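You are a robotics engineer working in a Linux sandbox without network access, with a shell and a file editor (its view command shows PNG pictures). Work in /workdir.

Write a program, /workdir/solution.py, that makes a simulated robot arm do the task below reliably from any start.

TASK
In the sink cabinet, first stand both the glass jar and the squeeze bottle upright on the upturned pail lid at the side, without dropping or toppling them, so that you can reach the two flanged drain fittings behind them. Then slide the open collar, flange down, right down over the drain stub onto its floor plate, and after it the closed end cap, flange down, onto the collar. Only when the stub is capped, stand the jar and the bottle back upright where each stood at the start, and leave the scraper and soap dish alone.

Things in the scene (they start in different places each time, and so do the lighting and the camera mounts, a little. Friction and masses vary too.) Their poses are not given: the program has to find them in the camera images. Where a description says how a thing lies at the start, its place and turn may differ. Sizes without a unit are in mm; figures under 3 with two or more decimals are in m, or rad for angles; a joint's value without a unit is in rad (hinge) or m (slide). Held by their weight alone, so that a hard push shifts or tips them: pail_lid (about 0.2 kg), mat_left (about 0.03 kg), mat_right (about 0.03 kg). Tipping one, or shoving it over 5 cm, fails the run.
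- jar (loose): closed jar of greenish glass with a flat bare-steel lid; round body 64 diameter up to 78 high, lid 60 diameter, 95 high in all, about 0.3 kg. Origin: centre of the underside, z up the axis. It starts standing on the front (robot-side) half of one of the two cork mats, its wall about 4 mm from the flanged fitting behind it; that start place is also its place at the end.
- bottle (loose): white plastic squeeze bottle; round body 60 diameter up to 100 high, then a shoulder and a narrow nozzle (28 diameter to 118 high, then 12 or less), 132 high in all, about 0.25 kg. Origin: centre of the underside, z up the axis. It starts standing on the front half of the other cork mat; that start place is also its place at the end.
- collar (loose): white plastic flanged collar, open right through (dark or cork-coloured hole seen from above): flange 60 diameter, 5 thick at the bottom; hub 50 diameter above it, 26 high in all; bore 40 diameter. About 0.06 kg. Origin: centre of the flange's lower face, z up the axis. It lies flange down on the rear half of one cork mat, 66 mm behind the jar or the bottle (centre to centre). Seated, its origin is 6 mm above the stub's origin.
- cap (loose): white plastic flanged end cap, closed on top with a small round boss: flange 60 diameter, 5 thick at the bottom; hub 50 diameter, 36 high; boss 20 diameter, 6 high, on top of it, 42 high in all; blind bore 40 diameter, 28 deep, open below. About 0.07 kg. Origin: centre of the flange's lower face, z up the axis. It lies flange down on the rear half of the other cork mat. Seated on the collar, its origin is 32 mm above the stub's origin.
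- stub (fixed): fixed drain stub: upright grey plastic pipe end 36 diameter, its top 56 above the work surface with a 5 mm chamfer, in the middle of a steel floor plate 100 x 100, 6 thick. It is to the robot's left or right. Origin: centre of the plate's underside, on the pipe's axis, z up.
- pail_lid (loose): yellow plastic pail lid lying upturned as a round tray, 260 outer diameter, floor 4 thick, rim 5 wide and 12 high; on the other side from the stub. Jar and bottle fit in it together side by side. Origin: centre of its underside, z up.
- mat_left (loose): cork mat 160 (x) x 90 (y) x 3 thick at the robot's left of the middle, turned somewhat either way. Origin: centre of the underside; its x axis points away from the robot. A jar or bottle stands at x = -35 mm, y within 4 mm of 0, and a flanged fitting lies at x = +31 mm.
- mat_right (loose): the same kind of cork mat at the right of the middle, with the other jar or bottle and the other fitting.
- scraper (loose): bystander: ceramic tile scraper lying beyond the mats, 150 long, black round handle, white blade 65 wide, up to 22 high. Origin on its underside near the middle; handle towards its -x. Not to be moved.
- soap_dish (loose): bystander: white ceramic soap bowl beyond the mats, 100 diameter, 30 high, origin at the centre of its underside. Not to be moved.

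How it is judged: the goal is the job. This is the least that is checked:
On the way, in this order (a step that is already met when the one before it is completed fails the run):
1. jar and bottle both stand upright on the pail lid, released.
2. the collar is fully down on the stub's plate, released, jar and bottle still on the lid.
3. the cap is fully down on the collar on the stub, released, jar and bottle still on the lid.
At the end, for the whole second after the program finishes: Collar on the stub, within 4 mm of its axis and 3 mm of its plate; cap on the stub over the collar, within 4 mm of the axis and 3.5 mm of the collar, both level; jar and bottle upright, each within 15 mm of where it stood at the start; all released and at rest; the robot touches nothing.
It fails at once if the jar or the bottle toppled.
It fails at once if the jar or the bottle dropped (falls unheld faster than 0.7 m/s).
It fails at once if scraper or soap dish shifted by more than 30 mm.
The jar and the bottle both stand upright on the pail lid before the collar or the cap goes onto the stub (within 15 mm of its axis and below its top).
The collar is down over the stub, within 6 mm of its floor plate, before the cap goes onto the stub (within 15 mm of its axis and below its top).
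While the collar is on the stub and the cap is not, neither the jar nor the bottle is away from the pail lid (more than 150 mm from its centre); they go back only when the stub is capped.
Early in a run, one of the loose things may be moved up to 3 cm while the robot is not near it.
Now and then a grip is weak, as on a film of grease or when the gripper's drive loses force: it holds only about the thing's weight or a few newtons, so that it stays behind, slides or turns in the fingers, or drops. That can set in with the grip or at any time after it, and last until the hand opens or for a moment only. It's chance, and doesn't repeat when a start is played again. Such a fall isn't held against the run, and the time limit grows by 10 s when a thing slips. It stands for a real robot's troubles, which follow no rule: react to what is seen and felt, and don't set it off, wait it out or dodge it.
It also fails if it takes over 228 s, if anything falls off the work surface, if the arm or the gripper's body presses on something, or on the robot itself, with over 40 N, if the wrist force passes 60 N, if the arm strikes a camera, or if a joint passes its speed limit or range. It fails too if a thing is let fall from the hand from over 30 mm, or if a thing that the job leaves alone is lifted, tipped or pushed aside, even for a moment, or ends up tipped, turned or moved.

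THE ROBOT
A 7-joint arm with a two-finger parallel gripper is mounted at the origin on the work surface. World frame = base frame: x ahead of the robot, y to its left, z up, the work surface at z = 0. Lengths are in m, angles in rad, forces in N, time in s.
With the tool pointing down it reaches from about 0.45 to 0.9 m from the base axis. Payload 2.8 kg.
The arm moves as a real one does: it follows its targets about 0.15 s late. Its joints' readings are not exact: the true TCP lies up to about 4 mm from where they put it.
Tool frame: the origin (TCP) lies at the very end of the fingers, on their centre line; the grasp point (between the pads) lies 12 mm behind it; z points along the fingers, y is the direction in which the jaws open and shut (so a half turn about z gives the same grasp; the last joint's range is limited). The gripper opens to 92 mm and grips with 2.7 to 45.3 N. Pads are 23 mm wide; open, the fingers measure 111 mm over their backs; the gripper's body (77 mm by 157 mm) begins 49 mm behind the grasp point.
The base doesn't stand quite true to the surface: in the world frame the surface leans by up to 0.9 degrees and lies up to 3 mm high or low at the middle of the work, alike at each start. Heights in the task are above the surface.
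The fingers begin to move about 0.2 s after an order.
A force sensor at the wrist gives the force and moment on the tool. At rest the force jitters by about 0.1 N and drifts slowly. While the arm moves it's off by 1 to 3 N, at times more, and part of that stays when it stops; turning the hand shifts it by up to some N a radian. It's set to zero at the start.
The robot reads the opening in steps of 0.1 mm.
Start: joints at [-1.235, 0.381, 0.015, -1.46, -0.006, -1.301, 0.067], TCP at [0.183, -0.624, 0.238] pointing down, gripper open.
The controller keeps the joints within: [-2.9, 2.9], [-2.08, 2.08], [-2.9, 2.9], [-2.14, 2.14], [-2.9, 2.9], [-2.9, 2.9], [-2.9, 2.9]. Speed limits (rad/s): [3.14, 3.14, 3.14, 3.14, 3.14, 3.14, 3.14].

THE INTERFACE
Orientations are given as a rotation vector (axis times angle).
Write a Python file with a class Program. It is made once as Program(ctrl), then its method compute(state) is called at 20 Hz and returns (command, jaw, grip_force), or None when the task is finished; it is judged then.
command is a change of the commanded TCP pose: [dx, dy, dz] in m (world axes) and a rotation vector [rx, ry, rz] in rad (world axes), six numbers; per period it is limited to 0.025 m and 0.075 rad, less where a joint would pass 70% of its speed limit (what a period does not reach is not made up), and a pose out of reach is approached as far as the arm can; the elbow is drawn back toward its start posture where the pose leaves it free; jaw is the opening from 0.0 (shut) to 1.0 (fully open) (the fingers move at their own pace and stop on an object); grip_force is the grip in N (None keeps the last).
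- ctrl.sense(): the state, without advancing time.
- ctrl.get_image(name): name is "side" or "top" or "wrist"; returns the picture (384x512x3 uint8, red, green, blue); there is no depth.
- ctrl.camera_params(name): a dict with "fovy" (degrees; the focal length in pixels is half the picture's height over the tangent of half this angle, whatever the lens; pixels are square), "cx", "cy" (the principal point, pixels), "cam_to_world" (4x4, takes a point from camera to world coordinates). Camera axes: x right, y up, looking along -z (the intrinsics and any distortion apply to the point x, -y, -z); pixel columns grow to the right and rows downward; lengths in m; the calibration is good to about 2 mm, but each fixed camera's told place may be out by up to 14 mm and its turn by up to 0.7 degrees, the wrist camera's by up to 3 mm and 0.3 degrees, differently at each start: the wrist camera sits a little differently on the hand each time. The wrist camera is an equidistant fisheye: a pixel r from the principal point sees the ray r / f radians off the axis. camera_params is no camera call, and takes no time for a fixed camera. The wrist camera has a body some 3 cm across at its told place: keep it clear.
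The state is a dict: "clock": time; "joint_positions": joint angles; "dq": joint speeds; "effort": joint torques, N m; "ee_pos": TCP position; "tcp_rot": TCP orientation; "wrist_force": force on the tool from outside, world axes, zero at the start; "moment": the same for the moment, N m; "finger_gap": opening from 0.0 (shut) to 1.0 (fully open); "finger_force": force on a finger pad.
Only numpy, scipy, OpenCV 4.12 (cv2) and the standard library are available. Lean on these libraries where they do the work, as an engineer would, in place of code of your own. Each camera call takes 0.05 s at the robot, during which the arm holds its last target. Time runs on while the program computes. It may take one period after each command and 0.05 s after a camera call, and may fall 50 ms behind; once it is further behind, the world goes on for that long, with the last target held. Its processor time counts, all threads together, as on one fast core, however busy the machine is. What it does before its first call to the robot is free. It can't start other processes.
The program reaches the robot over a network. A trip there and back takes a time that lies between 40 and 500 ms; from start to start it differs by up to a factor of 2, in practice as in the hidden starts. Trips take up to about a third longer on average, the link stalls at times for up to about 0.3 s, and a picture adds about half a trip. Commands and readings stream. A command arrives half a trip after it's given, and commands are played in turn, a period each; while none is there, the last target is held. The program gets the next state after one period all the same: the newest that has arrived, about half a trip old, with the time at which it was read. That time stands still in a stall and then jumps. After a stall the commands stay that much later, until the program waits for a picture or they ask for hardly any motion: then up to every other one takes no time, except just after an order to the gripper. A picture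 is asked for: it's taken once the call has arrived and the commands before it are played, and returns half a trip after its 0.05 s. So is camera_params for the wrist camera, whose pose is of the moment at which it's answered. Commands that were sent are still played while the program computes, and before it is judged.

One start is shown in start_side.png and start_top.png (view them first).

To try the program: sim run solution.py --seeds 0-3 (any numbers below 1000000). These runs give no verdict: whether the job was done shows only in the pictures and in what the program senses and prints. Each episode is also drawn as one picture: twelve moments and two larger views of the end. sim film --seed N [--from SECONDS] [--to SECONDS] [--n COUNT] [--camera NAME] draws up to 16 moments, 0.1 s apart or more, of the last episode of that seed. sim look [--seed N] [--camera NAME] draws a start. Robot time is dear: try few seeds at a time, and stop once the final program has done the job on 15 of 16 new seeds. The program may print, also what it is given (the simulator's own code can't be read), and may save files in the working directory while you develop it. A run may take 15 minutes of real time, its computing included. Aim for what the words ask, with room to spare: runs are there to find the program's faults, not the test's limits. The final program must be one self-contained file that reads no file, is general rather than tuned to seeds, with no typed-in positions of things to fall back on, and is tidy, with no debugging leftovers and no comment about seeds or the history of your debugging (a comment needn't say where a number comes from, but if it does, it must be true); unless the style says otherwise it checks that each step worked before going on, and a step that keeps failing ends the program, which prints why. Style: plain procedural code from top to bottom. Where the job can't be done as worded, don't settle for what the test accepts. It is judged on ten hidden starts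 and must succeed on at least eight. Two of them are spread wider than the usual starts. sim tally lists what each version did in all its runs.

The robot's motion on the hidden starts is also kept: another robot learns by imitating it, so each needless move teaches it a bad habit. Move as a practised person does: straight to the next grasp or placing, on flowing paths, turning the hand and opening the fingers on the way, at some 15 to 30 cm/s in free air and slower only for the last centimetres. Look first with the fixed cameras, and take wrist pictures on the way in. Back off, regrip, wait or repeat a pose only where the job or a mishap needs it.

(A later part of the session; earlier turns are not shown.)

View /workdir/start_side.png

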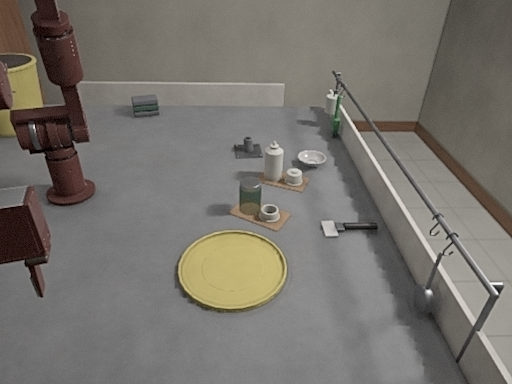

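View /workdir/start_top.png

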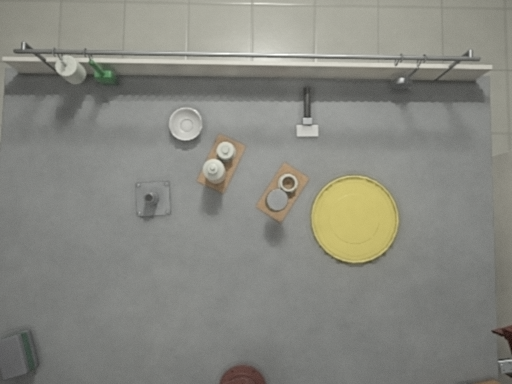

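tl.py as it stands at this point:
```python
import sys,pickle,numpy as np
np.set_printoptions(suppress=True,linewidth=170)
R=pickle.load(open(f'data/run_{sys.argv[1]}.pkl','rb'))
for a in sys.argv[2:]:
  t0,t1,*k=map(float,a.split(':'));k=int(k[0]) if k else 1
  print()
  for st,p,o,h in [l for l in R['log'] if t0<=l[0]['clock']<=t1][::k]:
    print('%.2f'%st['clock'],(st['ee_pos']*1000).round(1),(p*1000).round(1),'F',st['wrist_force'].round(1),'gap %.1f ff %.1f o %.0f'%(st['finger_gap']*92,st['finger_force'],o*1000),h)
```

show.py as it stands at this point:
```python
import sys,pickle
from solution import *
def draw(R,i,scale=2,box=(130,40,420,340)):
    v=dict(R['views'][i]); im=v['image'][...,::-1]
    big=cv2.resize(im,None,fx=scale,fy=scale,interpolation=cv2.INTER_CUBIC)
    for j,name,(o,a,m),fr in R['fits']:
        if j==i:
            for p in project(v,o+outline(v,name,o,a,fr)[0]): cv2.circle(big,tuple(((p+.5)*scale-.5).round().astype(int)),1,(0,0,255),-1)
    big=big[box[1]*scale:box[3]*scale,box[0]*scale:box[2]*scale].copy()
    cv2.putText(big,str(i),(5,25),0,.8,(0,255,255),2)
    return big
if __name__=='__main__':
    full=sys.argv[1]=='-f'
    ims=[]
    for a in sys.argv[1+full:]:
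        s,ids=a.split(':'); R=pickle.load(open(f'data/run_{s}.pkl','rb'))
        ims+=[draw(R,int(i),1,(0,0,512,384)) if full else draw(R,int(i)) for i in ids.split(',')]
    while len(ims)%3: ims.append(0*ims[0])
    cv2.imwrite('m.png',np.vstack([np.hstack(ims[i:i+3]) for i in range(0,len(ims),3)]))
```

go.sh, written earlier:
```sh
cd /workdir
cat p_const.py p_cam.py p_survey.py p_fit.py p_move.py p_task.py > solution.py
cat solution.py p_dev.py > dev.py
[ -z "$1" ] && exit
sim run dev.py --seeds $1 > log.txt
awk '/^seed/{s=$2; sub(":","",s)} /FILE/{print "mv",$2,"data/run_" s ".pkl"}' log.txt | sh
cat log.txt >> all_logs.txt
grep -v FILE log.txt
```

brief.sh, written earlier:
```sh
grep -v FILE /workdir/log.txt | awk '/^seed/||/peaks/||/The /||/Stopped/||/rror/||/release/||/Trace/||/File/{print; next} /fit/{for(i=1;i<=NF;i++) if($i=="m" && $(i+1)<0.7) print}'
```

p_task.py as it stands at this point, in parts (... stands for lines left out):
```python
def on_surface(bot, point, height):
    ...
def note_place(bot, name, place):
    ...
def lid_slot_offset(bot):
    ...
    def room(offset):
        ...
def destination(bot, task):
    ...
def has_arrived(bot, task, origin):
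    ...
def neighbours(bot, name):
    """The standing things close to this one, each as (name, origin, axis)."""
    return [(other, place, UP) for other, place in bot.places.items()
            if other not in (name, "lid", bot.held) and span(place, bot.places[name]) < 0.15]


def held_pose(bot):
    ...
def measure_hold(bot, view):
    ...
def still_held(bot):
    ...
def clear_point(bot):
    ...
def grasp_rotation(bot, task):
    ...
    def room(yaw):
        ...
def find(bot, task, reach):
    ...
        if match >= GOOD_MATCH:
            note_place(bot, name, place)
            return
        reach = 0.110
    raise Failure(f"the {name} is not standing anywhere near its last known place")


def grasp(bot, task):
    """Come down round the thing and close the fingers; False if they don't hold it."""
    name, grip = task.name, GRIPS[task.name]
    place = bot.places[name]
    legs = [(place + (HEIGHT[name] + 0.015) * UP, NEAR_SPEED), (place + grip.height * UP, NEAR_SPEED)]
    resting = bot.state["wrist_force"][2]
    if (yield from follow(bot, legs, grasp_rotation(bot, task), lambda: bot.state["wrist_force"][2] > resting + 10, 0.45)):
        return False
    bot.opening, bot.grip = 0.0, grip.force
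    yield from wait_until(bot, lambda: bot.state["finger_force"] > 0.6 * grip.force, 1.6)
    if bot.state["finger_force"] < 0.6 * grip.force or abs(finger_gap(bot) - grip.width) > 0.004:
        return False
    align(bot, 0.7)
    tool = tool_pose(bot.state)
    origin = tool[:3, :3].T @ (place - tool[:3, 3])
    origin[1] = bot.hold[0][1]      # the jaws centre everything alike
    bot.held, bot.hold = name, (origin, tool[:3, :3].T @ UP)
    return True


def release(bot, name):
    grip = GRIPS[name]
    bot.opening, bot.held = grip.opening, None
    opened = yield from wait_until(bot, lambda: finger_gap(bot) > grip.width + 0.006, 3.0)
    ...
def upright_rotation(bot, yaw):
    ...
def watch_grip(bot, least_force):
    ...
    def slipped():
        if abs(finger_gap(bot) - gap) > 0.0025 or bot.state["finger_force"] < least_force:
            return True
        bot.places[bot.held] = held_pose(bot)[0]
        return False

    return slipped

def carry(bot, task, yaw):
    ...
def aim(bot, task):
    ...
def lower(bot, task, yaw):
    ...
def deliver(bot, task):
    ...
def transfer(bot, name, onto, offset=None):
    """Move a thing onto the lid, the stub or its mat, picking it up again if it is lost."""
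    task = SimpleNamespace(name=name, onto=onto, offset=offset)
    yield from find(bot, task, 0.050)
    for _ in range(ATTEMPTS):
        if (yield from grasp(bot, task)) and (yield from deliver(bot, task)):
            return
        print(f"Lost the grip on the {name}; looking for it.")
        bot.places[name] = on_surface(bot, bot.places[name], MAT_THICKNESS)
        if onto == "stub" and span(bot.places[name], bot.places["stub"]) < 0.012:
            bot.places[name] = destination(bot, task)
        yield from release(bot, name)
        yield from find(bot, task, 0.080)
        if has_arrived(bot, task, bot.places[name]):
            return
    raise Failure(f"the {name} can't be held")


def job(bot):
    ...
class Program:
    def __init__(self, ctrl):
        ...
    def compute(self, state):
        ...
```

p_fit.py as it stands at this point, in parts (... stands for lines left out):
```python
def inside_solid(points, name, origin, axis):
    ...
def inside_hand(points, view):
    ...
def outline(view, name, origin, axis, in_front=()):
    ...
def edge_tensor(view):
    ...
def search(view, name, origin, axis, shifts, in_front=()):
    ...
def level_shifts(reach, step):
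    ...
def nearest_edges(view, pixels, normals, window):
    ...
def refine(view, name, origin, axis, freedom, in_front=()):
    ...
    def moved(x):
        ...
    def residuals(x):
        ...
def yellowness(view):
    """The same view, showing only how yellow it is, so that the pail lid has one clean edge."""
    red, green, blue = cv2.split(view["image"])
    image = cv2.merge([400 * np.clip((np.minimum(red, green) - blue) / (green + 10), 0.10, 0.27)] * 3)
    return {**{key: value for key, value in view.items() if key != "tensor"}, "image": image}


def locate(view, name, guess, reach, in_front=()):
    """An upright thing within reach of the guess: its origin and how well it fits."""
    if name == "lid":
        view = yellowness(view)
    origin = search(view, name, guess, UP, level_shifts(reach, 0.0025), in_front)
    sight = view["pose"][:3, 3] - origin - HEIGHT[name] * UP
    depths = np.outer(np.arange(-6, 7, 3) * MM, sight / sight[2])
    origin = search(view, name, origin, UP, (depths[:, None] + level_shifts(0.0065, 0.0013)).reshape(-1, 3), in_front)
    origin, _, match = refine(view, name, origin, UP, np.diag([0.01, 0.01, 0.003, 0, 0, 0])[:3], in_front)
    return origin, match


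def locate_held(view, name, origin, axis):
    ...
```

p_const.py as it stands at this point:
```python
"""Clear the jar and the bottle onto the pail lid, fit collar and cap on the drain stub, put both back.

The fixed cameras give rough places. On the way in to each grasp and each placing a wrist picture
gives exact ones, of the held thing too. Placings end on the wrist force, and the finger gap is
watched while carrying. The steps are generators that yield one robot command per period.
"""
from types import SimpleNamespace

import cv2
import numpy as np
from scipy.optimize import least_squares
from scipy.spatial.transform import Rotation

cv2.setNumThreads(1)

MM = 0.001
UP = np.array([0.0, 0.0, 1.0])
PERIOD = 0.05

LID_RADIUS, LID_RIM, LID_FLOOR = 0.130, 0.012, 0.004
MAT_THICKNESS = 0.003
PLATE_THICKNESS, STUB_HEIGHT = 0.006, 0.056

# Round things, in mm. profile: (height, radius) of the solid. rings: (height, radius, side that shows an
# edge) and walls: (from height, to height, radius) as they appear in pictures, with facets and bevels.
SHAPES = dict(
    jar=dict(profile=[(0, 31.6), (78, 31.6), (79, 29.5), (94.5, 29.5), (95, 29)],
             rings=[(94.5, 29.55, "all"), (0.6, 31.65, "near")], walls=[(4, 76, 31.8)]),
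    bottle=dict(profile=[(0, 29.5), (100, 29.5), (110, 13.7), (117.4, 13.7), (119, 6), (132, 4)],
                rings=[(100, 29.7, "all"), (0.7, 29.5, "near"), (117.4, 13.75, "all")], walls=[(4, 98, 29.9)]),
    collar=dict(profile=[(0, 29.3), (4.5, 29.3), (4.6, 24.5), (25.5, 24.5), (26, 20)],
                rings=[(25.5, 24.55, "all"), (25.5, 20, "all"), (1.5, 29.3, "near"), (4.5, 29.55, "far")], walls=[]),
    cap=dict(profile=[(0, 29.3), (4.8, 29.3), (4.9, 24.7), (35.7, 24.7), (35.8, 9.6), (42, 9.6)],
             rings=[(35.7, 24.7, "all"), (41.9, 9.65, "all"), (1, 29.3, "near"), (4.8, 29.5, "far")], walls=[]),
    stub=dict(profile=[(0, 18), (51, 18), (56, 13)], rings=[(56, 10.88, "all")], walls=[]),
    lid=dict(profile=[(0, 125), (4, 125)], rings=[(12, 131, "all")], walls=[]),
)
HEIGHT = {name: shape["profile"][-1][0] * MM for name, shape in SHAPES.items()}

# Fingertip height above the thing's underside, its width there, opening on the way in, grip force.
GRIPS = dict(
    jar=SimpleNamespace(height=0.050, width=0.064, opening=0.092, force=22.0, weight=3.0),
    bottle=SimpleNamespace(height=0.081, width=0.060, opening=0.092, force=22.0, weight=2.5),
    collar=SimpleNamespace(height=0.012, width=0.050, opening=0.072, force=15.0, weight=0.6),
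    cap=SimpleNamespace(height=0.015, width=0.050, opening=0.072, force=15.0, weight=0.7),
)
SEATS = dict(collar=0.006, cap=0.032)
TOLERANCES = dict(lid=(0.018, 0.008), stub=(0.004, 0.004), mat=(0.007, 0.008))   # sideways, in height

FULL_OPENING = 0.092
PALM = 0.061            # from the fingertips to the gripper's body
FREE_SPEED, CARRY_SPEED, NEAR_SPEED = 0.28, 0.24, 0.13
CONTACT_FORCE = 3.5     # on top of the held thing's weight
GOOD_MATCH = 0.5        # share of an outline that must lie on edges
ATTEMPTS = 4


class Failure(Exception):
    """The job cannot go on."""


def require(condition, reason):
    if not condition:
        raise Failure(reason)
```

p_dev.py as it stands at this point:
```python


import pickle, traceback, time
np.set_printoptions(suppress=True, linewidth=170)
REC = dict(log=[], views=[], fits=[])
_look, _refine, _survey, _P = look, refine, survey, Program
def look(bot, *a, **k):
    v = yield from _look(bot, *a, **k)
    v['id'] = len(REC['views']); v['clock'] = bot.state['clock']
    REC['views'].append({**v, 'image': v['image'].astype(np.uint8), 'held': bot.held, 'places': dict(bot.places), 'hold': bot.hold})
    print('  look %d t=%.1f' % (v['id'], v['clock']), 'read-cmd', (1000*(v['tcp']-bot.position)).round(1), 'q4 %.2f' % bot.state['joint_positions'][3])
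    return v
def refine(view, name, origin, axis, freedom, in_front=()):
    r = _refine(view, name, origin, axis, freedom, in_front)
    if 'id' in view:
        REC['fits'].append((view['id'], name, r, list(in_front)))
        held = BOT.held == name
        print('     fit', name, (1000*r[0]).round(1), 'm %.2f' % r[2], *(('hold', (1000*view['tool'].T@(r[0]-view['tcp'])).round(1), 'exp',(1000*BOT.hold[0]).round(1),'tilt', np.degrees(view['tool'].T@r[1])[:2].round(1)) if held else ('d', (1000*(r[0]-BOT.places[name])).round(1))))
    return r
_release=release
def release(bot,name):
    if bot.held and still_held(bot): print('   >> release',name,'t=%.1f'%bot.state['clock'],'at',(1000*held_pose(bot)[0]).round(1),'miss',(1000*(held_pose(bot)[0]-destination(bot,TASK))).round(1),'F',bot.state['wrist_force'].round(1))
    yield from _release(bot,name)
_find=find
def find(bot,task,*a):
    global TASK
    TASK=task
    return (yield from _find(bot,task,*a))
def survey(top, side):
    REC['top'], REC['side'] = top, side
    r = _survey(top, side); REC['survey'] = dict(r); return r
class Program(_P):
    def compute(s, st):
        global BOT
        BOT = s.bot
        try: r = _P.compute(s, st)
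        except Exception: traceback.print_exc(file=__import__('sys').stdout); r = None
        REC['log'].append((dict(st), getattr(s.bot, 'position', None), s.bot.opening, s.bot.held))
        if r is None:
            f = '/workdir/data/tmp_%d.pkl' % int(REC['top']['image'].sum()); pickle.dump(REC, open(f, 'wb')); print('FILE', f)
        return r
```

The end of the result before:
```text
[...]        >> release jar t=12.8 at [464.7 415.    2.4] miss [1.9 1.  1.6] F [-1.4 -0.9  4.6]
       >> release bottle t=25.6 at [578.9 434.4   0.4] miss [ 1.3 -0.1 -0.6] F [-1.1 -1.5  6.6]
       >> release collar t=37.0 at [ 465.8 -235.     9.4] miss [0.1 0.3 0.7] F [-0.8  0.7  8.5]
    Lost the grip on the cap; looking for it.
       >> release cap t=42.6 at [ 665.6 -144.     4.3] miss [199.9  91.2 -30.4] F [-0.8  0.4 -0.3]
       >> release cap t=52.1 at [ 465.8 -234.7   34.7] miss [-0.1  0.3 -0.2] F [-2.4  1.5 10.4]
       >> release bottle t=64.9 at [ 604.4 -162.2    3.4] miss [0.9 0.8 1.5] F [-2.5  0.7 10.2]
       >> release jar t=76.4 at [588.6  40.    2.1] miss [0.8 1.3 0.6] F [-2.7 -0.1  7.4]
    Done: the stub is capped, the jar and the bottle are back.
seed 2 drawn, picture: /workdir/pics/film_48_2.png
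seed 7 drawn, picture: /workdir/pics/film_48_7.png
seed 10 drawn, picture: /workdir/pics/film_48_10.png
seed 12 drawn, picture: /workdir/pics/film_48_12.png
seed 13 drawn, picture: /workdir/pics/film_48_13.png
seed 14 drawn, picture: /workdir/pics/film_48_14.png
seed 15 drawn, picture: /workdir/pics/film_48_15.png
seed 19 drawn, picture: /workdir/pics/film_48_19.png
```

```bash
cd /workdir; python3 tl.py 12 46.5:50.6:2;  python3 tl.py 19 41:43.6:2; sed -n '/^seed 12/,/^seed 13/p' log.txt | sed -n '20,36p'; python3 show.py 12:7,8,9
```

View /workdir/m.png

View /workdir/pics/film_48_19.png

```text

46.52 [ 362.9 -367.8   97.8] [ 368.2 -413.1   87.4] F [ 0.3  0.8 -0.1] gap 49.6 ff 15.0 o 0 cap
46.61 [ 364.1 -377.4   97.1] [ 368.2 -413.4   83.6] F [-0.8  0.6  0.1] gap 49.6 ff 15.0 o 0 cap
46.74 [ 366.3 -394.4   94.8] [ 368.2 -413.4   80.1] F [-0.1  1.6 -1.1] gap 49.6 ff 15.0 o 0 cap
46.75 [ 366.4 -395.6   94.7] [ 368.2 -413.4   77.3] F [-0.4  1.3 -0.9] gap 49.6 ff 15.0 o 0 cap
46.94 [ 367.1 -411.4   89.5] [ 368.2 -413.4   74.7] F [-1.2  0.5 -0.5] gap 49.6 ff 15.0 o 0 cap
47.03 [ 367.7 -413.    86.3] [ 368.2 -413.4   72.2] F [-0.7  0.  -0.9] gap 49.6 ff 15.0 o 0 cap
47.09 [ 368.2 -413.5   85.2] [ 368.2 -413.4   68.9] F [-0.4  0.2 -0.6] gap 49.6 ff 15.0 o 0 cap
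47.20 [ 369.7 -414.4   83.7] [ 368.2 -413.4   64.3] F [-0.2  0.2 -0.8] gap 49.6 ff 15.0 o 0 cap
47.28 [ 370.1 -414.4   81.6] [ 368.2 -413.4   59.6] F [-0.5  1.3 -0.8] gap 49.6 ff 15.0 o 0 cap
47.43 [ 369.5 -413.7   77. ] [ 368.2 -413.4   56.4] F [-0.7  0.7  0.1] gap 49.6 ff 15.0 o 0 cap
47.54 [ 369.2 -413.5   73.9] [ 368.2 -413.4   54.7] F [-0.1 -0.2 -0.4] gap 49.6 ff 15.0 o 0 cap
47.62 [ 369.1 -413.4   71.3] [ 368.2 -413.4   53.3] F [-0.8  0.1 -0. ] gap 49.6 ff 15.0 o 0 cap
47.73 [ 368.9 -413.4   66.9] [ 368.2 -413.4   52.3] F [-0.4  0.4 -0.1] gap 49.6 ff 15.0 o 0 cap
47.83 [ 368.8 -413.3   62.3] [ 368.2 -413.4   51.6] F [-0.8 -0.1 -0.9] gap 49.6 ff 15.0 o 0 cap
47.94 [ 368.7 -413.2   58.2] [ 368.2 -413.4   51.1] F [-0.6  0.4 -0.8] gap 49.6 ff 15.0 o 0 cap
48.03 [ 368.6 -413.2   56.1] [ 368.2 -413.4   50.6] F [-0.2  1.  -0.3] gap 49.6 ff 15.0 o 0 cap
48.12 [ 368.7 -413.3   54.5] [ 368.2 -413.4   50.1] F [-0.7  0.1  0.1] gap 49.6 ff 15.0 o 0 cap
48.24 [ 368.7 -413.3   53.1] [ 368.2 -413.4   49.6] F [-0.6 -0.1 -0.2] gap 49.6 ff 15.0 o 0 cap
48.33 [ 368.8 -413.2   52.6] [ 368.2 -413.4   49.1] F [-0.4  0.5  2. ] gap 49.6 ff 15.0 o 0 cap
48.44 [ 368.8 -413.4   51.6] [ 368.2 -413.4   48.6] F [0.1 0.3 2.2] gap 49.6 ff 15.0 o 0 cap
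48.54 [ 368.8 -413.4   50.7] [ 368.2 -413.4   48.1] F [-0.2  0.4  1.9] gap 49.6 ff 15.0 o 0 cap
48.64 [ 368.7 -413.5   49.9] [ 368.2 -413.4   47.6] F [-0.3  0.4  2. ] gap 49.6 ff 15.0 o 0 cap
48.74 [ 368.6 -413.3   49.1] [ 368.2 -413.4   47.1] F [ 0.4 -0.3  2.1] gap 49.5 ff 15.0 o 0 cap
48.83 [ 368.6 -413.3   48.8] [ 368.2 -413.4   46.6] F [-0.  -0.1  2.2] gap 49.5 ff 15.0 o 0 cap
48.92 [ 368.6 -413.3   48.5] [ 368.2 -413.4   46.1] F [-0.2  0.1  1.9] gap 49.5 ff 15.0 o 0 cap
49.03 [ 368.5 -413.3   48.2] [ 368.2 -413.4   45.6] F [-0.3  0.4  1.9] gap 49.4 ff 15.0 o 0 cap
49.13 [ 368.5 -413.3   47.9] [ 368.2 -413.4   45.1] F [-0.1  0.4  2.1] gap 49.4 ff 15.0 o 0 cap
49.23 [ 368.5 -413.3   47.5] [ 368.2 -413.4   44.6] F [-0.2 -0.2  1.9] gap 49.4 ff 15.0 o 0 cap
49.31 [ 368.5 -413.3   47.2] [ 368.2 -413.4   44.3] F [-0.2 -0.   2.1] gap 49.2 ff 15.0 o 0 cap
49.42 [ 368.6 -413.3   46.6] [ 368.2 -413.4   44.2] F [-0.1  0.2  2.4] gap 49.2 ff 15.0 o 0 cap
49.42 [ 368.6 -413.3   46.6] [ 368.2 -413.4   44.2] F [-0.1  0.2  2.4] gap 49.2 ff 15.0 o 0 cap
49.63 [ 368.5 -413.2   45.6] [ 368.2 -413.4   44.2] F [-0.6  0.2  2. ] gap 49.1 ff 15.0 o 0 cap
49.73 [ 368.5 -413.1   45.1] [ 368.2 -413.4   44.2] F [-1.1  0.1  0.9] gap 49.0 ff 16.0 o 0 cap
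50.35 [ 368.6 -413.1   44.5] [ 368.2 -413.4   44.2] F [-0.3  0.6  1.9] gap 49.0 ff 15.0 o 72 None
50.42 [ 368.6 -413.1   44.5] [ 368.2 -413.4   44.2] F [-0.3  0.3  2. ] gap 49.0 ff 15.0 o 72 None
50.46 [ 368.6 -413.1   44.5] [ 368.2 -413.4   44.2] F [-0.3  0.3  1.9] gap 49.0 ff 15.0 o 72 None

41.02 [ 667.1 -146.6   51.5] [ 667.4 -146.3   18.4] F [-0.6  0.1  0.5] gap 72.1 ff 0.0 o 0 None
41.13 [ 669.5 -146.4   38.5] [ 667.4 -146.3   18.4] F [-1.   0.8 -0.2] gap 72.1 ff 0.0 o 0 None
41.23 [ 668.8 -145.9   28.2] [ 667.4 -146.3   18.4] F [-1.3 -0.6 -0.5] gap 72.1 ff 0.0 o 0 None
41.31 [ 668.4 -145.8   23.1] [ 667.4 -146.3   18.4] F [-0.7  0.1 -0.6] gap 72.1 ff 0.0 o 0 None
41.42 [ 668.  -146.    19.7] [ 667.4 -146.3   18.4] F [-0.5 -0.4 -0.4] gap 72.1 ff 0.0 o 0 None
41.52 [ 667.9 -146.2   19. ] [ 667.4 -146.3   18.4] F [-0.4 -0.  -0. ] gap 72.1 ff 0.0 o 0 None
41.62 [ 667.8 -146.3   18.8] [ 667.4 -146.3   18.4] F [-0.6  0.1  0.2] gap 63.2 ff 0.0 o 0 None
41.73 [ 667.8 -146.4   18.7] [ 667.6 -146.4   18.7] F [-0.4  0.4  0.5] gap 49.9 ff 15.0 o 0 cap
41.83 [ 667.8 -146.4   18.7] [ 667.6 -146.4   19.9] F [-0.3  0.3  0.7] gap 49.9 ff 15.0 o 0 cap
41.92 [ 667.6 -146.3   18.5] [ 667.6 -146.4   21.6] F [-0.2  0.5 -0.2] gap 50.0 ff 3.0 o 0 cap
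42.00 [ 667.6 -146.3   18.5] [ 667.6 -146.4   21.6] F [-0.2 -0.1  0.2] gap 50.0 ff 2.6 o 0 cap
42.10 [ 667.5 -146.3   18.4] [ 667.6 -146.4   21.6] F [-0.4  0.2  0.2] gap 50.0 ff 2.5 o 72 None
42.73 [ 666.2 -146.    19.7] [ 667.6 -146.4   21.6] F [-0.5  0.2  0.1] gap 50.0 ff 2.5 o 72 None
42.83 [ 666.4 -146.    20.2] [ 667.6 -146.4   21.6] F [-0.6  0.1 -0.2] gap 50.0 ff 2.5 o 72 None
42.93 [ 666.6 -146.1   20.7] [ 667.6 -146.4   21.6] F [-0.9 -0.2  0.2] gap 50.0 ff 2.5 o 72 None
43.03 [ 666.7 -146.1   21. ] [ 667.6 -146.4   21.6] F [-0.4  0.2 -0.3] gap 50.0 ff 2.5 o 72 None
43.10 [ 666.8 -146.1   21.2] [ 667.6 -146.4   21.6] F [-0.4  0.1 -0.2] gap 50.0 ff 2.5 o 72 None
43.23 [ 667.1 -146.1   21.4] [ 667.6 -146.4   21.7] F [-0.4  0.2 -0.1] gap 63.9 ff 0.0 o 72 None
43.33 [ 667.5 -146.2   21.5] [ 667.6 -146.4   22.9] F [-0.7  0.1 -0.2] gap 71.1 ff 0.0 o 72 None
43.42 [ 667.5 -146.2   21.5] [ 667.6 -146.4   27.3] F [-0.6  0.3  0.2] gap 71.9 ff 0.0 o 72 None
43.52 [ 667.5 -146.2   21.5] [ 667.6 -146.4   35.9] F [-0.4  0.2 -0. ] gap 71.9 ff 0.0 o 72 None
         fit stub [ 367.9 -412.8    6.1] m 1.00 d [ 1.5 -4.1  5.1]
       >> release collar t=35.8 at [ 368.1 -412.9   12.8] miss [ 0.1 -0.1  1.2] F [-0.2  0.4  5.3]
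      look 6 t=40.2 read-cmd [ 0.4 -2.1  1. ] q4 -1.76
         fit cap [607.6 123.8   3.7] m 0.97 d [1.7 4.1 1. ]
      look 7 t=45.9 read-cmd [ 1.1 -0.2 -0. ] q4 -1.89
         fit cap [ 363.  -361.7   84.2] m 0.94 hold [ 0.3 -0.6 14.3] exp [ 0.5 -0.9 14.9] tilt [ 0. -0.]
         fit stub [ 368.8 -413.5    7.5] m 1.00 d [ 0.9 -0.7  1.9]
      look 8 t=50.3 read-cmd [0.4 0.3 0.3] q4 -1.87
         fit cap [ 368.1 -412.    36.2] m 0.79 hold [-1.2  0.4  8.2] exp [ 0.3 -0.6 14.3] tilt [ 0. -0.]
         fit cap [ 369.2 -414.1   38.5] m 0.86 hold [ 1.1 -0.4  6. ] exp [ 0.3 -0.6 14.3] tilt [-0.7 -0. ]
       >> release cap t=50.3 at [ 368.1 -412.    36.2] miss [-0.7  1.6 -2.7] F [-0.4  0.3  2.1]
      look 9 t=55.5 read-cmd [ 2.3 -1.8  0.3] q4 -1.82
         fit bottle [355.5 437.6   2.4] m 0.88 d [ 1.4 -1.2 -1.2]
      look 10 t=61.3 read-cmd [ 1.7  1.2 -0.1] q4 -1.77
         fit bottle [558.2 -65.6  50.1] m 0.74 hold [ 1.7 -0.3 78.5] exp [ 1.4  0.4 80.2] tilt [-0.1 -0. ]
         fit bottle [557.8 -65.6  50.4] m 0.80 hold [ 1.3 -0.3 78.2] exp [ 1.4  0.4 80.2] tilt [ 0.3 -0. ]
       >> release bottle t=62.9 at [563.8 -84.6   5.2] miss [1.6 0.9 1.7] F [-2.5  0.8 12.7]
```

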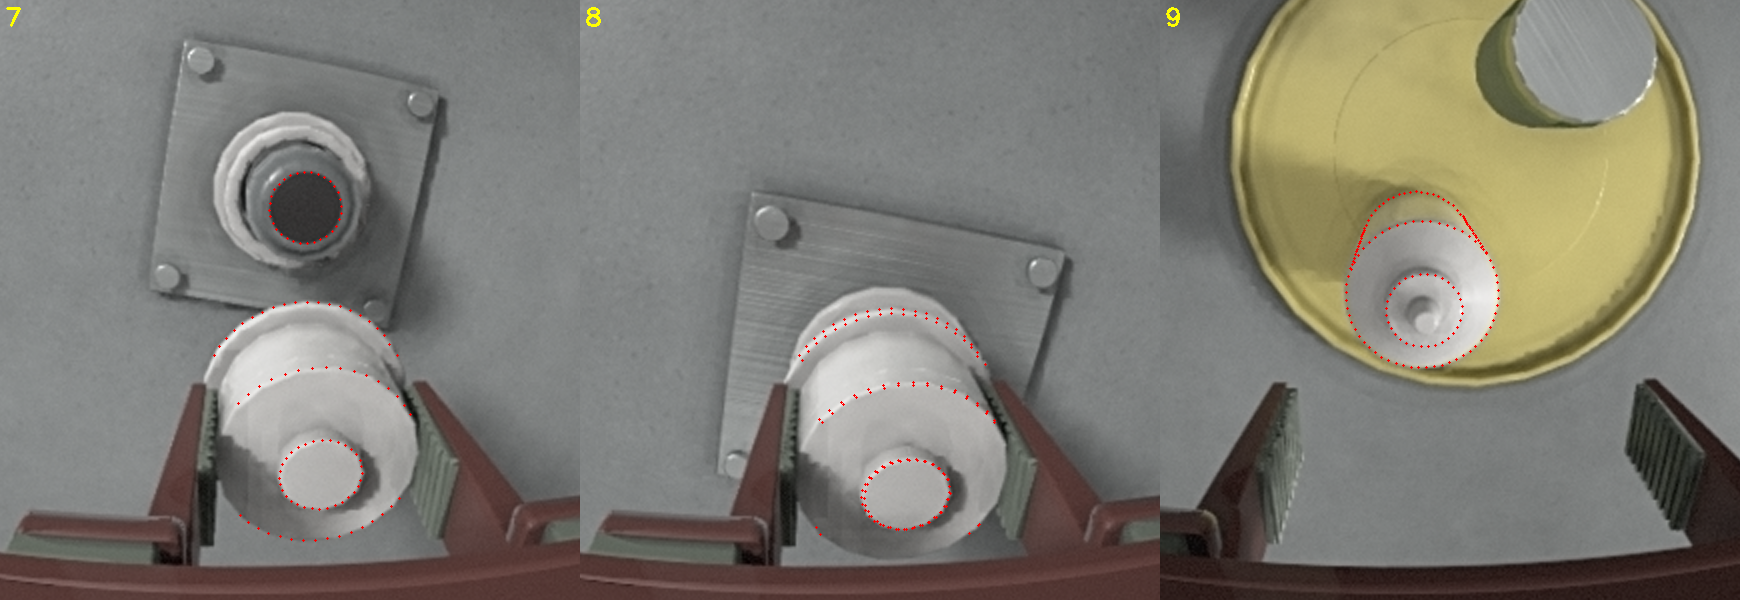

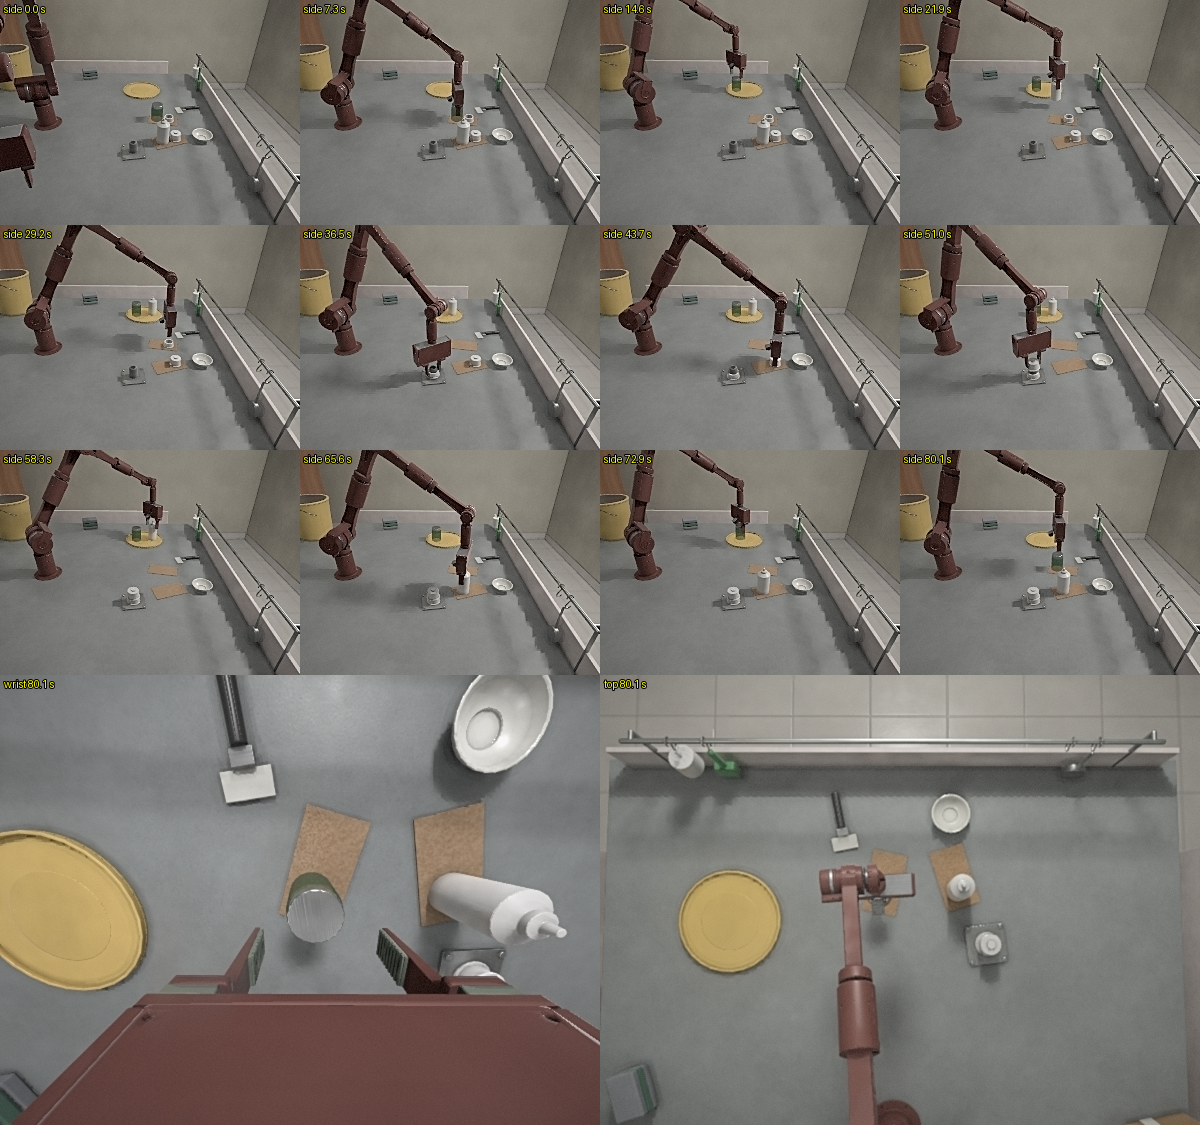

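```bash
cd /workdir; python3 - <<'E'
s=open('p_task.py').read()
s=s.replace('''            return True
    view = yield from look(bot)
    return still_held(bot) and measure_hold''','''            return True

    # A slippery grip slides on down the resting thing without a clear force, so let a picture decide.
    view = yield from look(bot)
    overrun = max(0.0, goal[2] - view["tcp"][2])
    bot.hold = bot.hold[0] + view["tool"].T @ (overrun * UP), bot.hold[1]
    return still_held(bot) and measure_hold''')
open('p_task.py','w').write(s)
E
sh go.sh; cat > p_inj.py <<'E'
_P2=Program
class Program(_P2):
    n=0; since=0; last=None; plan=None
    def compute(s,st):
        r=_P2.compute(s,st)
        if r is None: return r
        if s.plan is None:
            s.plan=[{('collar','stub'):26,('cap','stub'):'low'},{('jar','lid'):28,('bottle','mat'):30},{('bottle','lid'):12,('collar','stub'):'low',('jar','mat'):'low'},{('cap','stub'):22,('bottle','lid'):'low',('jar','lid'):10}][int(REC['top']['image'].sum()//7)%4]; print('PLAN',s.plan); s.open=0
        h=s.bot.held
        s.since=s.since+1 if h and h==s.last else 0
        s.last=h
        if h:
            w=s.plan.get((h,TASK.onto))
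            if w==s.since or (w=='low' and span(s.bot.position,destination(s.bot,TASK))<0.004 and s.since>30):
                del s.plan[(h,TASK.onto)]; s.open=3; print('INJECT',h,st['clock'])
        if s.open>0:
            s.open-=1; return r[0],(GRIPS[h].width+0.004)/0.092 if h else r[1],r[2]
        return r
E
cat dev.py p_inj.py > inj.py; sim run inj.py --seeds 16,17,18,20 > log.txt; awk '/^seed/{s=$2; sub(":","",s)} /FILE/{print "mv",$2,"data/run_" s ".pkl"}' log.txt | sh; sed -i 's#/Done/#/Done/||/PLAN/||/INJECT/#' brief.sh; sh brief.sh
```

```text
seed 16: ran (16.47 s, 0.38 s of it while the program computed)
  peaks (forces smoothed over 0.04 s; joint_speed as a share of its limit): {'wrist_N': 3.91, 'joint_speed': 0.36}
    PLAN {('jar', 'lid'): 28, ('bottle', 'mat'): 30}
    INJECT jar 9.0583
    Lost the grip on the jar; looking for it.
         fit jar [437.  374.2   6.9] m 0.29 d [ 5.8 72.3  4.7]
         fit jar [451.4 407.1   5.8] m 0.31 d [ 20.3 105.1   3.5]
    Stopped: the jar is not standing anywhere near its last known place.
seed 17: ran (76.13 s, 0.2 s of it while the program computed)
  peaks (forces smoothed over 0.04 s; joint_speed as a share of its limit): {'wrist_N': 35.06, 'joint_speed': 0.3}
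    PLAN {('bottle', 'lid'): 12, ('collar', 'stub'): 'low', ('jar', 'mat'): 'low'}
    INJECT bottle 7.7167
    Lost the grip on the bottle; looking for it.
       >> release bottle t=17.5 at [543.5 330.6   2.7] miss [ 1.8 -1.8 -0.2] F [-1.9 -2.7  5.9]
       >> release jar t=27.3 at [425.9 332.8   5.4] miss [0.6 0.3 2.1] F [-0.9 -1.2  6.8]
    INJECT collar 35.6833
    Lost the grip on the collar; looking for it.
       >> release cap t=49.6 at [ 434.3 -297.8   36.8] miss [ 0.2  0.7 -0.2] F [-1.   1.4 10. ]
    INJECT jar 59.4583
    The jar is not in place yet; lining it up again.
       >> release jar t=63.6 at [462.8 -77.6   7.6] miss [0.4 0.8 1.6] F [-2.6 -0.2  9.7]
       >> release bottle t=72.7 at [507.8 113.9   3.6] miss [0.7 0.5 0.8] F [-2.9 -1.3  7.1]
    Done: the stub is capped, the jar and the bottle are back.
seed 18: ran (43.53 s, 0.53 s of it while the program computed)
  peaks (forces smoothed over 0.04 s; joint_speed as a share of its limit): {'wrist_N': 10.57, 'joint_speed': 0.24}
    PLAN {('jar', 'lid'): 28, ('bottle', 'mat'): 30}
       >> release bottle t=13.1 at [485.5 460.5   3.1] miss [ 1.4 -0.4 -1.6] F [ 0.6 -1.9  6.3]
    INJECT jar 20.5917
    Lost the grip on the jar; looking for it.
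         fit jar [511.7  56.2  -2. ] m 0.59 d [74.9 23.3 -6.3]
    Lost the grip on the jar; looking for it.
         fit jar [530.7  63.   -3. ] m 0.56 d [19.1  6.7 -7.1]
    Lost the grip on the jar; looking for it.
         fit jar [550.8  53.8  -4.8] m 0.59 d [20.1 -9.2 -8.8]
    Lost the grip on the jar; looking for it.
         fit jar [542.7  61.7  -3.5] m 0.61 d [-8.2  7.9 -7.5]
    Stopped: the jar can't be held.
seed 20: ran (40.39 s, 0.46 s of it while the program computed)
  peaks (forces smoothed over 0.04 s; joint_speed as a share of its limit): {'wrist_N': 9.76, 'joint_speed': 0.12}
    PLAN {('bottle', 'lid'): 12, ('collar', 'stub'): 'low', ('jar', 'mat'): 'low'}
       >> release jar t=11.6 at [ 492.5 -387.8    6.9] miss [ 0.8 -2.2 -0.7] F [-2.4  0.7  6.1]
    INJECT bottle 17.7917
    Lost the grip on the bottle; looking for it.
         fit bottle [695.1  40.1 -13.1] m 0.53 d [ 72.   -5.3 -15.2]
    Lost the grip on the bottle; looking for it.
         fit bottle [708.8  57.2  -6.9] m 0.51 d [13.7 17.2 -8.5]
    Lost the grip on the bottle; looking for it.
         fit bottle [708.1  59.1 -15.8] m 0.55 d [ -0.7   1.9 -17.2]
    Lost the grip on the bottle; looking for it.
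         fit bottle [708.2  60.1 -13.8] m 0.54 d [  0.1   1.  -15.2]
    Stopped: the bottle can't be held.
seed 16 drawn, picture: /workdir/pics/film_52_16.png
seed 17 drawn, picture: /workdir/pics/film_52_17.png
seed 18 drawn, picture: /workdir/pics/film_52_18.png
seed 20 drawn, picture: /workdir/pics/film_52_20.png
```

```bash
cd /workdir; python3 show.py -f 16:1,2,3 18:3,4,5 20:3,4,5; python3 tl.py 20 17.4:19.4; sim film --seed 20 --from 17.8 --to 19.3 --n 12 --camera side;  sim film --seed 18 --from 20.7 --to 22.2 --n 12 --camera side
```

View /workdir/m.png

```text

17.44 [623.3  47.9  82.8] [623.4  48.2  92.4] F [-2.1 -2.2  1.3] gap 59.7 ff 22.0 o 0 bottle
17.49 [623.3  47.8  82.9] [623.4  48.2  97.2] F [-1.8 -2.1  1.1] gap 59.7 ff 22.0 o 0 bottle
17.54 [623.3  47.8  82.9] [623.4  48.2 102.8] F [-2.1 -2.1  1.1] gap 59.7 ff 22.0 o 0 bottle
17.57 [623.3  47.8  82.9] [623.4  48.2 109. ] F [-2.  -2.   0.9] gap 59.7 ff 22.0 o 0 bottle
17.62 [623.3  47.8  82.9] [623.4  48.2 115.4] F [-2.1 -1.9  0.5] gap 59.7 ff 22.0 o 0 bottle
17.70 [623.3  47.8  83. ] [623.1  47.8 121.9] F [-1.9 -2.2 -1.5] gap 59.7 ff 22.0 o 0 bottle
17.74 [623.2  47.6  83.2] [622.5  46.7 128.1] F [-2.  -2.6 -1.3] gap 59.7 ff 22.0 o 0 bottle
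17.79 [623.1  47.4  83.8] [621.1  44.5 133.8] F [-1.9 -2.3 -1.3] gap 59.7 ff 22.0 o 0 bottle
17.84 [622.9  47.1  85.1] [618.8  40.8 138.8] F [-1.7 -2.6 -2.5] gap 59.7 ff 22.0 o 0 bottle
17.89 [622.8  47.1  88. ] [615.5  35.4 142.7] F [-1.3 -2.6 -2.7] gap 59.7 ff 22.0 o 0 bottle
17.89 [622.8  47.1  88. ] [611.2  28.5 145.5] F [-1.3 -2.6 -2.7] gap 59.7 ff 22.0 o 0 bottle
17.93 [622.9  47.2  91.5] [606.1  20.2 147.2] F [-1.1 -2.4 -1.9] gap 59.7 ff 22.0 o 0 bottle
18.05 [623.7  47.4 104.9] [600.3  10.8 148. ] F [-2.2 -3.1 -0.6] gap 59.7 ff 22.0 o 0 bottle
18.08 [623.8  47.4 109.3] [594.2   0.9 148.1] F [-2.4 -3.4 -0.7] gap 59.7 ff 22.0 o 0 bottle
18.13 [623.9  47.2 115.6] [587.9  -9.2 147.8] F [-2.4 -3.1 -0.2] gap 59.7 ff 22.0 o 0 bottle
18.19 [623.3  46.6 122.8] [581.6 -19.4 147.4] F [-2.2 -2.3 -1.4] gap 59.7 ff 22.0 o 0 bottle
18.25 [622.1  45.4 129.6] [575.3 -29.6 146.9] F [-1.2 -1.3  0.2] gap 59.7 ff 22.0 o 0 bottle
18.30 [620.2  43.9 134.9] [571.9 -35.2 146.6] F [-1.2 -2.9 -1.7] gap 60.0 ff 2.6 o 0 bottle
18.34 [618.7  41.9 139.7] [569.9 -38.3 146.5] F [-1.5 -1.   0.1] gap 62.3 ff 0.0 o 0 bottle
18.39 [617.   36.3 144.5] [568.9 -40.  146.4] F [-0.8 -2.3  0.5] gap 63.4 ff 0.0 o 0 bottle
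18.42 [614.9  32.6 146.1] [568.9 -40.  146.4] F [-2.3 -1.8  0.4] gap 63.6 ff 0.0 o 0 bottle
18.47 [610.   24.1 148.1] [568.9 -40.  146.4] F [-1.5 -2.7  1.2] gap 62.1 ff 0.0 o 0 bottle
18.53 [601.9  11.3 149.1] [568.9 -40.  146.4] F [-1.6 -1.2  2.3] gap 49.9 ff 0.0 o 0 bottle
18.58 [595.7   1.1 149.1] [568.9 -40.  146.4] F [-1.7 -0.4  0.4] gap 38.1 ff 0.0 o 0 bottle
18.62 [590.4  -7.6 148.8] [568.9 -40.  146.4] F [-1.5 -0.9  0.8] gap 27.6 ff 0.0 o 92 None
19.18 [570.  -40.7 146.6] [568.9 -40.  146.4] F [-1.8 -2.1  0. ] gap 0.5 ff 0.0 o 92 None
19.22 [569.9 -41.5 146.6] [568.9 -40.  146.4] F [-1.3 -3.1  0. ] gap 0.5 ff 0.0 o 92 None
19.27 [569.8 -41.4 146.6] [568.9 -40.  146.4] F [-1.6 -1.6  0.2] gap 0.5 ff 0.0 o 92 None
19.30 [569.8 -41.4 146.6] [568.9 -40.  146.4] F [-1.6 -1.7  0.2] gap 0.5 ff 0.0 o 92 None
19.35 [569.8 -41.5 146.6] [568.9 -40.  146.4] F [-1.9 -1.8  0.4] gap 0.5 ff 0.0 o 92 None
picture: /workdir/pics/part_0_20.png
picture: /workdir/pics/part_1_18.png
```

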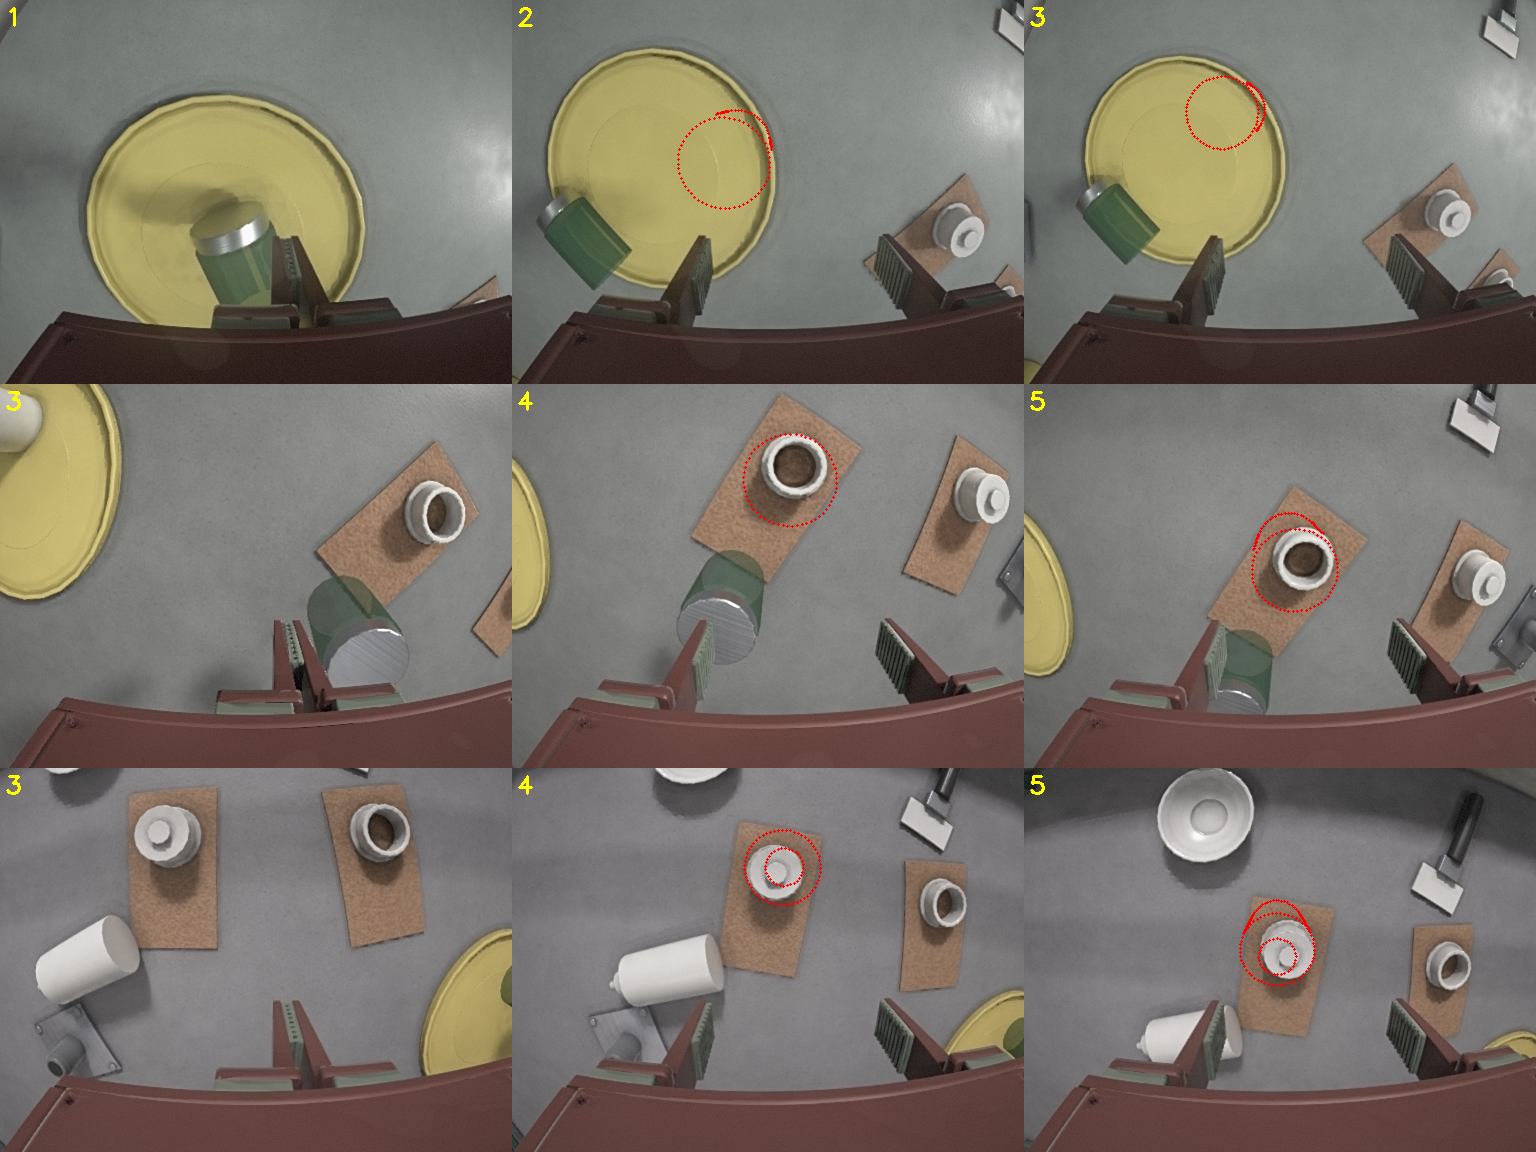

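```bash
cd /workdir; python3 - <<'E'
s=open('p_fit.py').read()
s=s.replace('''def locate(view, name, guess, reach, in_front=()):
    """An upright thing within reach of the guess: its origin and how well it fits."""
    if name == "lid":
        view = yellowness(view)
    origin = search(view, name, guess, UP, level_shifts(reach, 0.0025), in_front)
''','''def locate(view, name, guess, reach, in_front=(), taken=()):
    """An upright thing within reach of the guess, away from the taken places: its origin and how well it fits."""
    if name == "lid":
        view = yellowness(view)
    shifts = level_shifts(reach, 0.0025)
    for place in taken:
        shifts = shifts[np.hypot(*(guess + shifts - place)[:, :2].T) > 0.03]
    origin = search(view, name, guess, UP, shifts, in_front)
''')
open('p_fit.py','w').write(s)
s=open('p_const.py').read()
s=s.replace("GOOD_MATCH = 0.5        # share of an outline that must lie on edges\n","GOOD_MATCH = 0.50       # share of an outline that must lie on edges, for a thing found where expected\nSURE_MATCH = 0.66       # the same for a thing that has to be searched for\n")
open('p_const.py','w').write(s)
s=open('p_task.py').read()
a=s.index("def find("); b=s.index("def grasp(")
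s=s[:a]+'''def find(bot, task, lost=False):
    """Fly to just above the thing and measure its place; search from higher up if it isn't seen."""
    name = task.name
    near = (0.060, 0.090, SURE_MATCH) if lost else (0.045, 0.050, GOOD_MATCH)
    for height, reach, needed in (near, (0.120, 0.130, SURE_MATCH)):
        guess, start, rotation = bot.places[name], clear_point(bot), grasp_rotation(bot, task)
        hover = guess + (HEIGHT[name] + height) * UP
        hover -= min(0.015, span(hover, start)) * heading(azimuth(hover - start))
        yield from follow(bot, route(bot, start, hover, rotation, FREE_SPEED), rotation, opening=GRIPS[name].opening)
        view = yield from look(bot)
        align(bot, np.array([0.0, 0.0, 0.8]))
        others = neighbours(bot, name)
        taken = [place for _, place, _ in others if not (task.onto == "stub" and span(place, guess) < 0.005)]
        place, match = locate(view, name, guess, reach, others, taken)
        if match >= needed:
            note_place(bot, name, place)
            return
    raise Failure(f"the {name} is not standing upright anywhere near its last known place")


'''+s[b:]
s=s.replace("yield from find(bot, task, 0.050)","yield from find(bot, task)").replace("yield from find(bot, task, 0.080)","yield from find(bot, task, lost=True)")
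s=s.replace("span(place, bot.places[name]) < 0.15]","span(place, bot.places[name]) < 0.16]")
s=s.replace('''        bot.places[name] = on_surface(bot, bot.places[name], MAT_THICKNESS)
''','''        # A dropped thing flies on: it lands between where it was last felt and where the hand stopped.
        bot.places[name] = on_surface(bot, 0.6 * bot.places[name] + 0.4 * bot.position, MAT_THICKNESS)
''')
s=s.replace('''            view = yield from look(bot)
            if still_held(bot) and measure_hold(bot, view):
''','''            view = yield from look(bot, 0.1)
            if still_held(bot) and measure_hold(bot, view):
''')
open('p_task.py','w').write(s)
s=open('p_dev.py').read()
s=s.replace("def find(bot,task,*a):","def find(bot,task,*a,**k):").replace("_find(bot,task,*a))","_find(bot,task,*a,**k))")
open('p_dev.py','w').write(s)
s=open('p_inj.py').read()
a=s.index("s.plan=[{"); b=s.index("; print('PLAN'")
s=s[:a]+"s.plan={('jar','lid'):28,('collar','stub'):26,('cap','stub'):'low',('bottle','mat'):'low'} if REC['survey']['lid'][1]>0 else {('bottle','lid'):'low',('cap','stub'):24,('jar','mat'):26}"+s[b:]
s=s.replace("s.open=3","s.open=(6 if w!='low' or h in SEATS else 2)").replace("width+0.004","width+0.002")
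open('p_inj.py','w').write(s)
E
sh go.sh; cat dev.py p_inj.py > inj.py; sim run inj.py --seeds 18,20 > log.txt; awk '/^seed/{s=$2; sub(":","",s)} /FILE/{print "mv",$2,"data/run_" s ".pkl"}' log.txt | sh; sh brief.sh
```

```text
seed 18: ran (27.28 s, 0.23 s of it while the program computed)
  peaks (forces smoothed over 0.04 s; joint_speed as a share of its limit): {'wrist_N': 10.05, 'joint_speed': 0.18}
    PLAN {('jar', 'lid'): 28, ('collar', 'stub'): 26, ('cap', 'stub'): 'low', ('bottle', 'mat'): 'low'}
       >> release bottle t=12.7 at [485.3 460.3   3.2] miss [ 1.3 -0.5 -1.5] F [ 0.6 -1.5  5.4]
    INJECT jar 20.4083
    Lost the grip on the jar; looking for it.
         fit jar [506.8  78.4  -0.8] m 0.58 d [ 79.5 -10.3  -4.9]
         fit jar [506.7  77.8  10.3] m 0.60 d [ 79.3 -10.9   6.1]
    Stopped: the jar is not standing upright anywhere near its last known place.
seed 20: ran (85.85 s, 0.35 s of it while the program computed)
  peaks (forces smoothed over 0.04 s; joint_speed as a share of its limit): {'wrist_N': 41.15, 'joint_speed': 0.28}
    PLAN {('bottle', 'lid'): 'low', ('cap', 'stub'): 24, ('jar', 'mat'): 26}
       >> release jar t=11.4 at [ 492.7 -387.5    7.5] miss [ 1.1 -1.9 -0.1] F [-2.2  0.1  4.7]
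    INJECT bottle 20.85
         fit bottle [ 394.2 -329.6   17.5] m 0.45 hold [ 2.3 -2.  84.8] exp [ 0.4 -0.1 79.9] tilt [0. 0.]
       >> release bottle t=22.3 at [ 390.5 -329.4    7.7] miss [-0.4 -1.3 -0.1] F [-2.  -1.3  3.6]
       >> release collar t=33.5 at [462.3 222.1   8.1] miss [-0.1 -0.1  1.4] F [-0.4 -3.9  8.7]
    Lost the grip on the cap; looking for it.
       >> release cap t=39.1 at [690.6  45.4   4.5] miss [ 228.2 -176.7  -28.2] F [-2.2 -2.6 -0.1]
    INJECT cap 44.475
    Lost the grip on the cap; looking for it.
       >> release cap t=55.1 at [462.7 221.7  32.4] miss [-0.2 -0.2 -0.9] F [-0.6 -4.   6.9]
       >> release bottle t=66.2 at [625.5  46.6   3.1] miss [ 1.4 -2.5  0.9] F [-1.7 -3.1  7.4]
    INJECT jar 73.05
    Lost the grip on the jar; looking for it.
       >> release jar t=82.3 at [ 613.6 -163.8    2.8] miss [ 0.  -0.9  0.2] F [-1.8 -1.5  4.5]
    Done: the stub is capped, the jar and the bottle are back.
seed 18 drawn, picture: /workdir/pics/film_54_18.png
seed 20 drawn, picture: /workdir/pics/film_54_20.png
```

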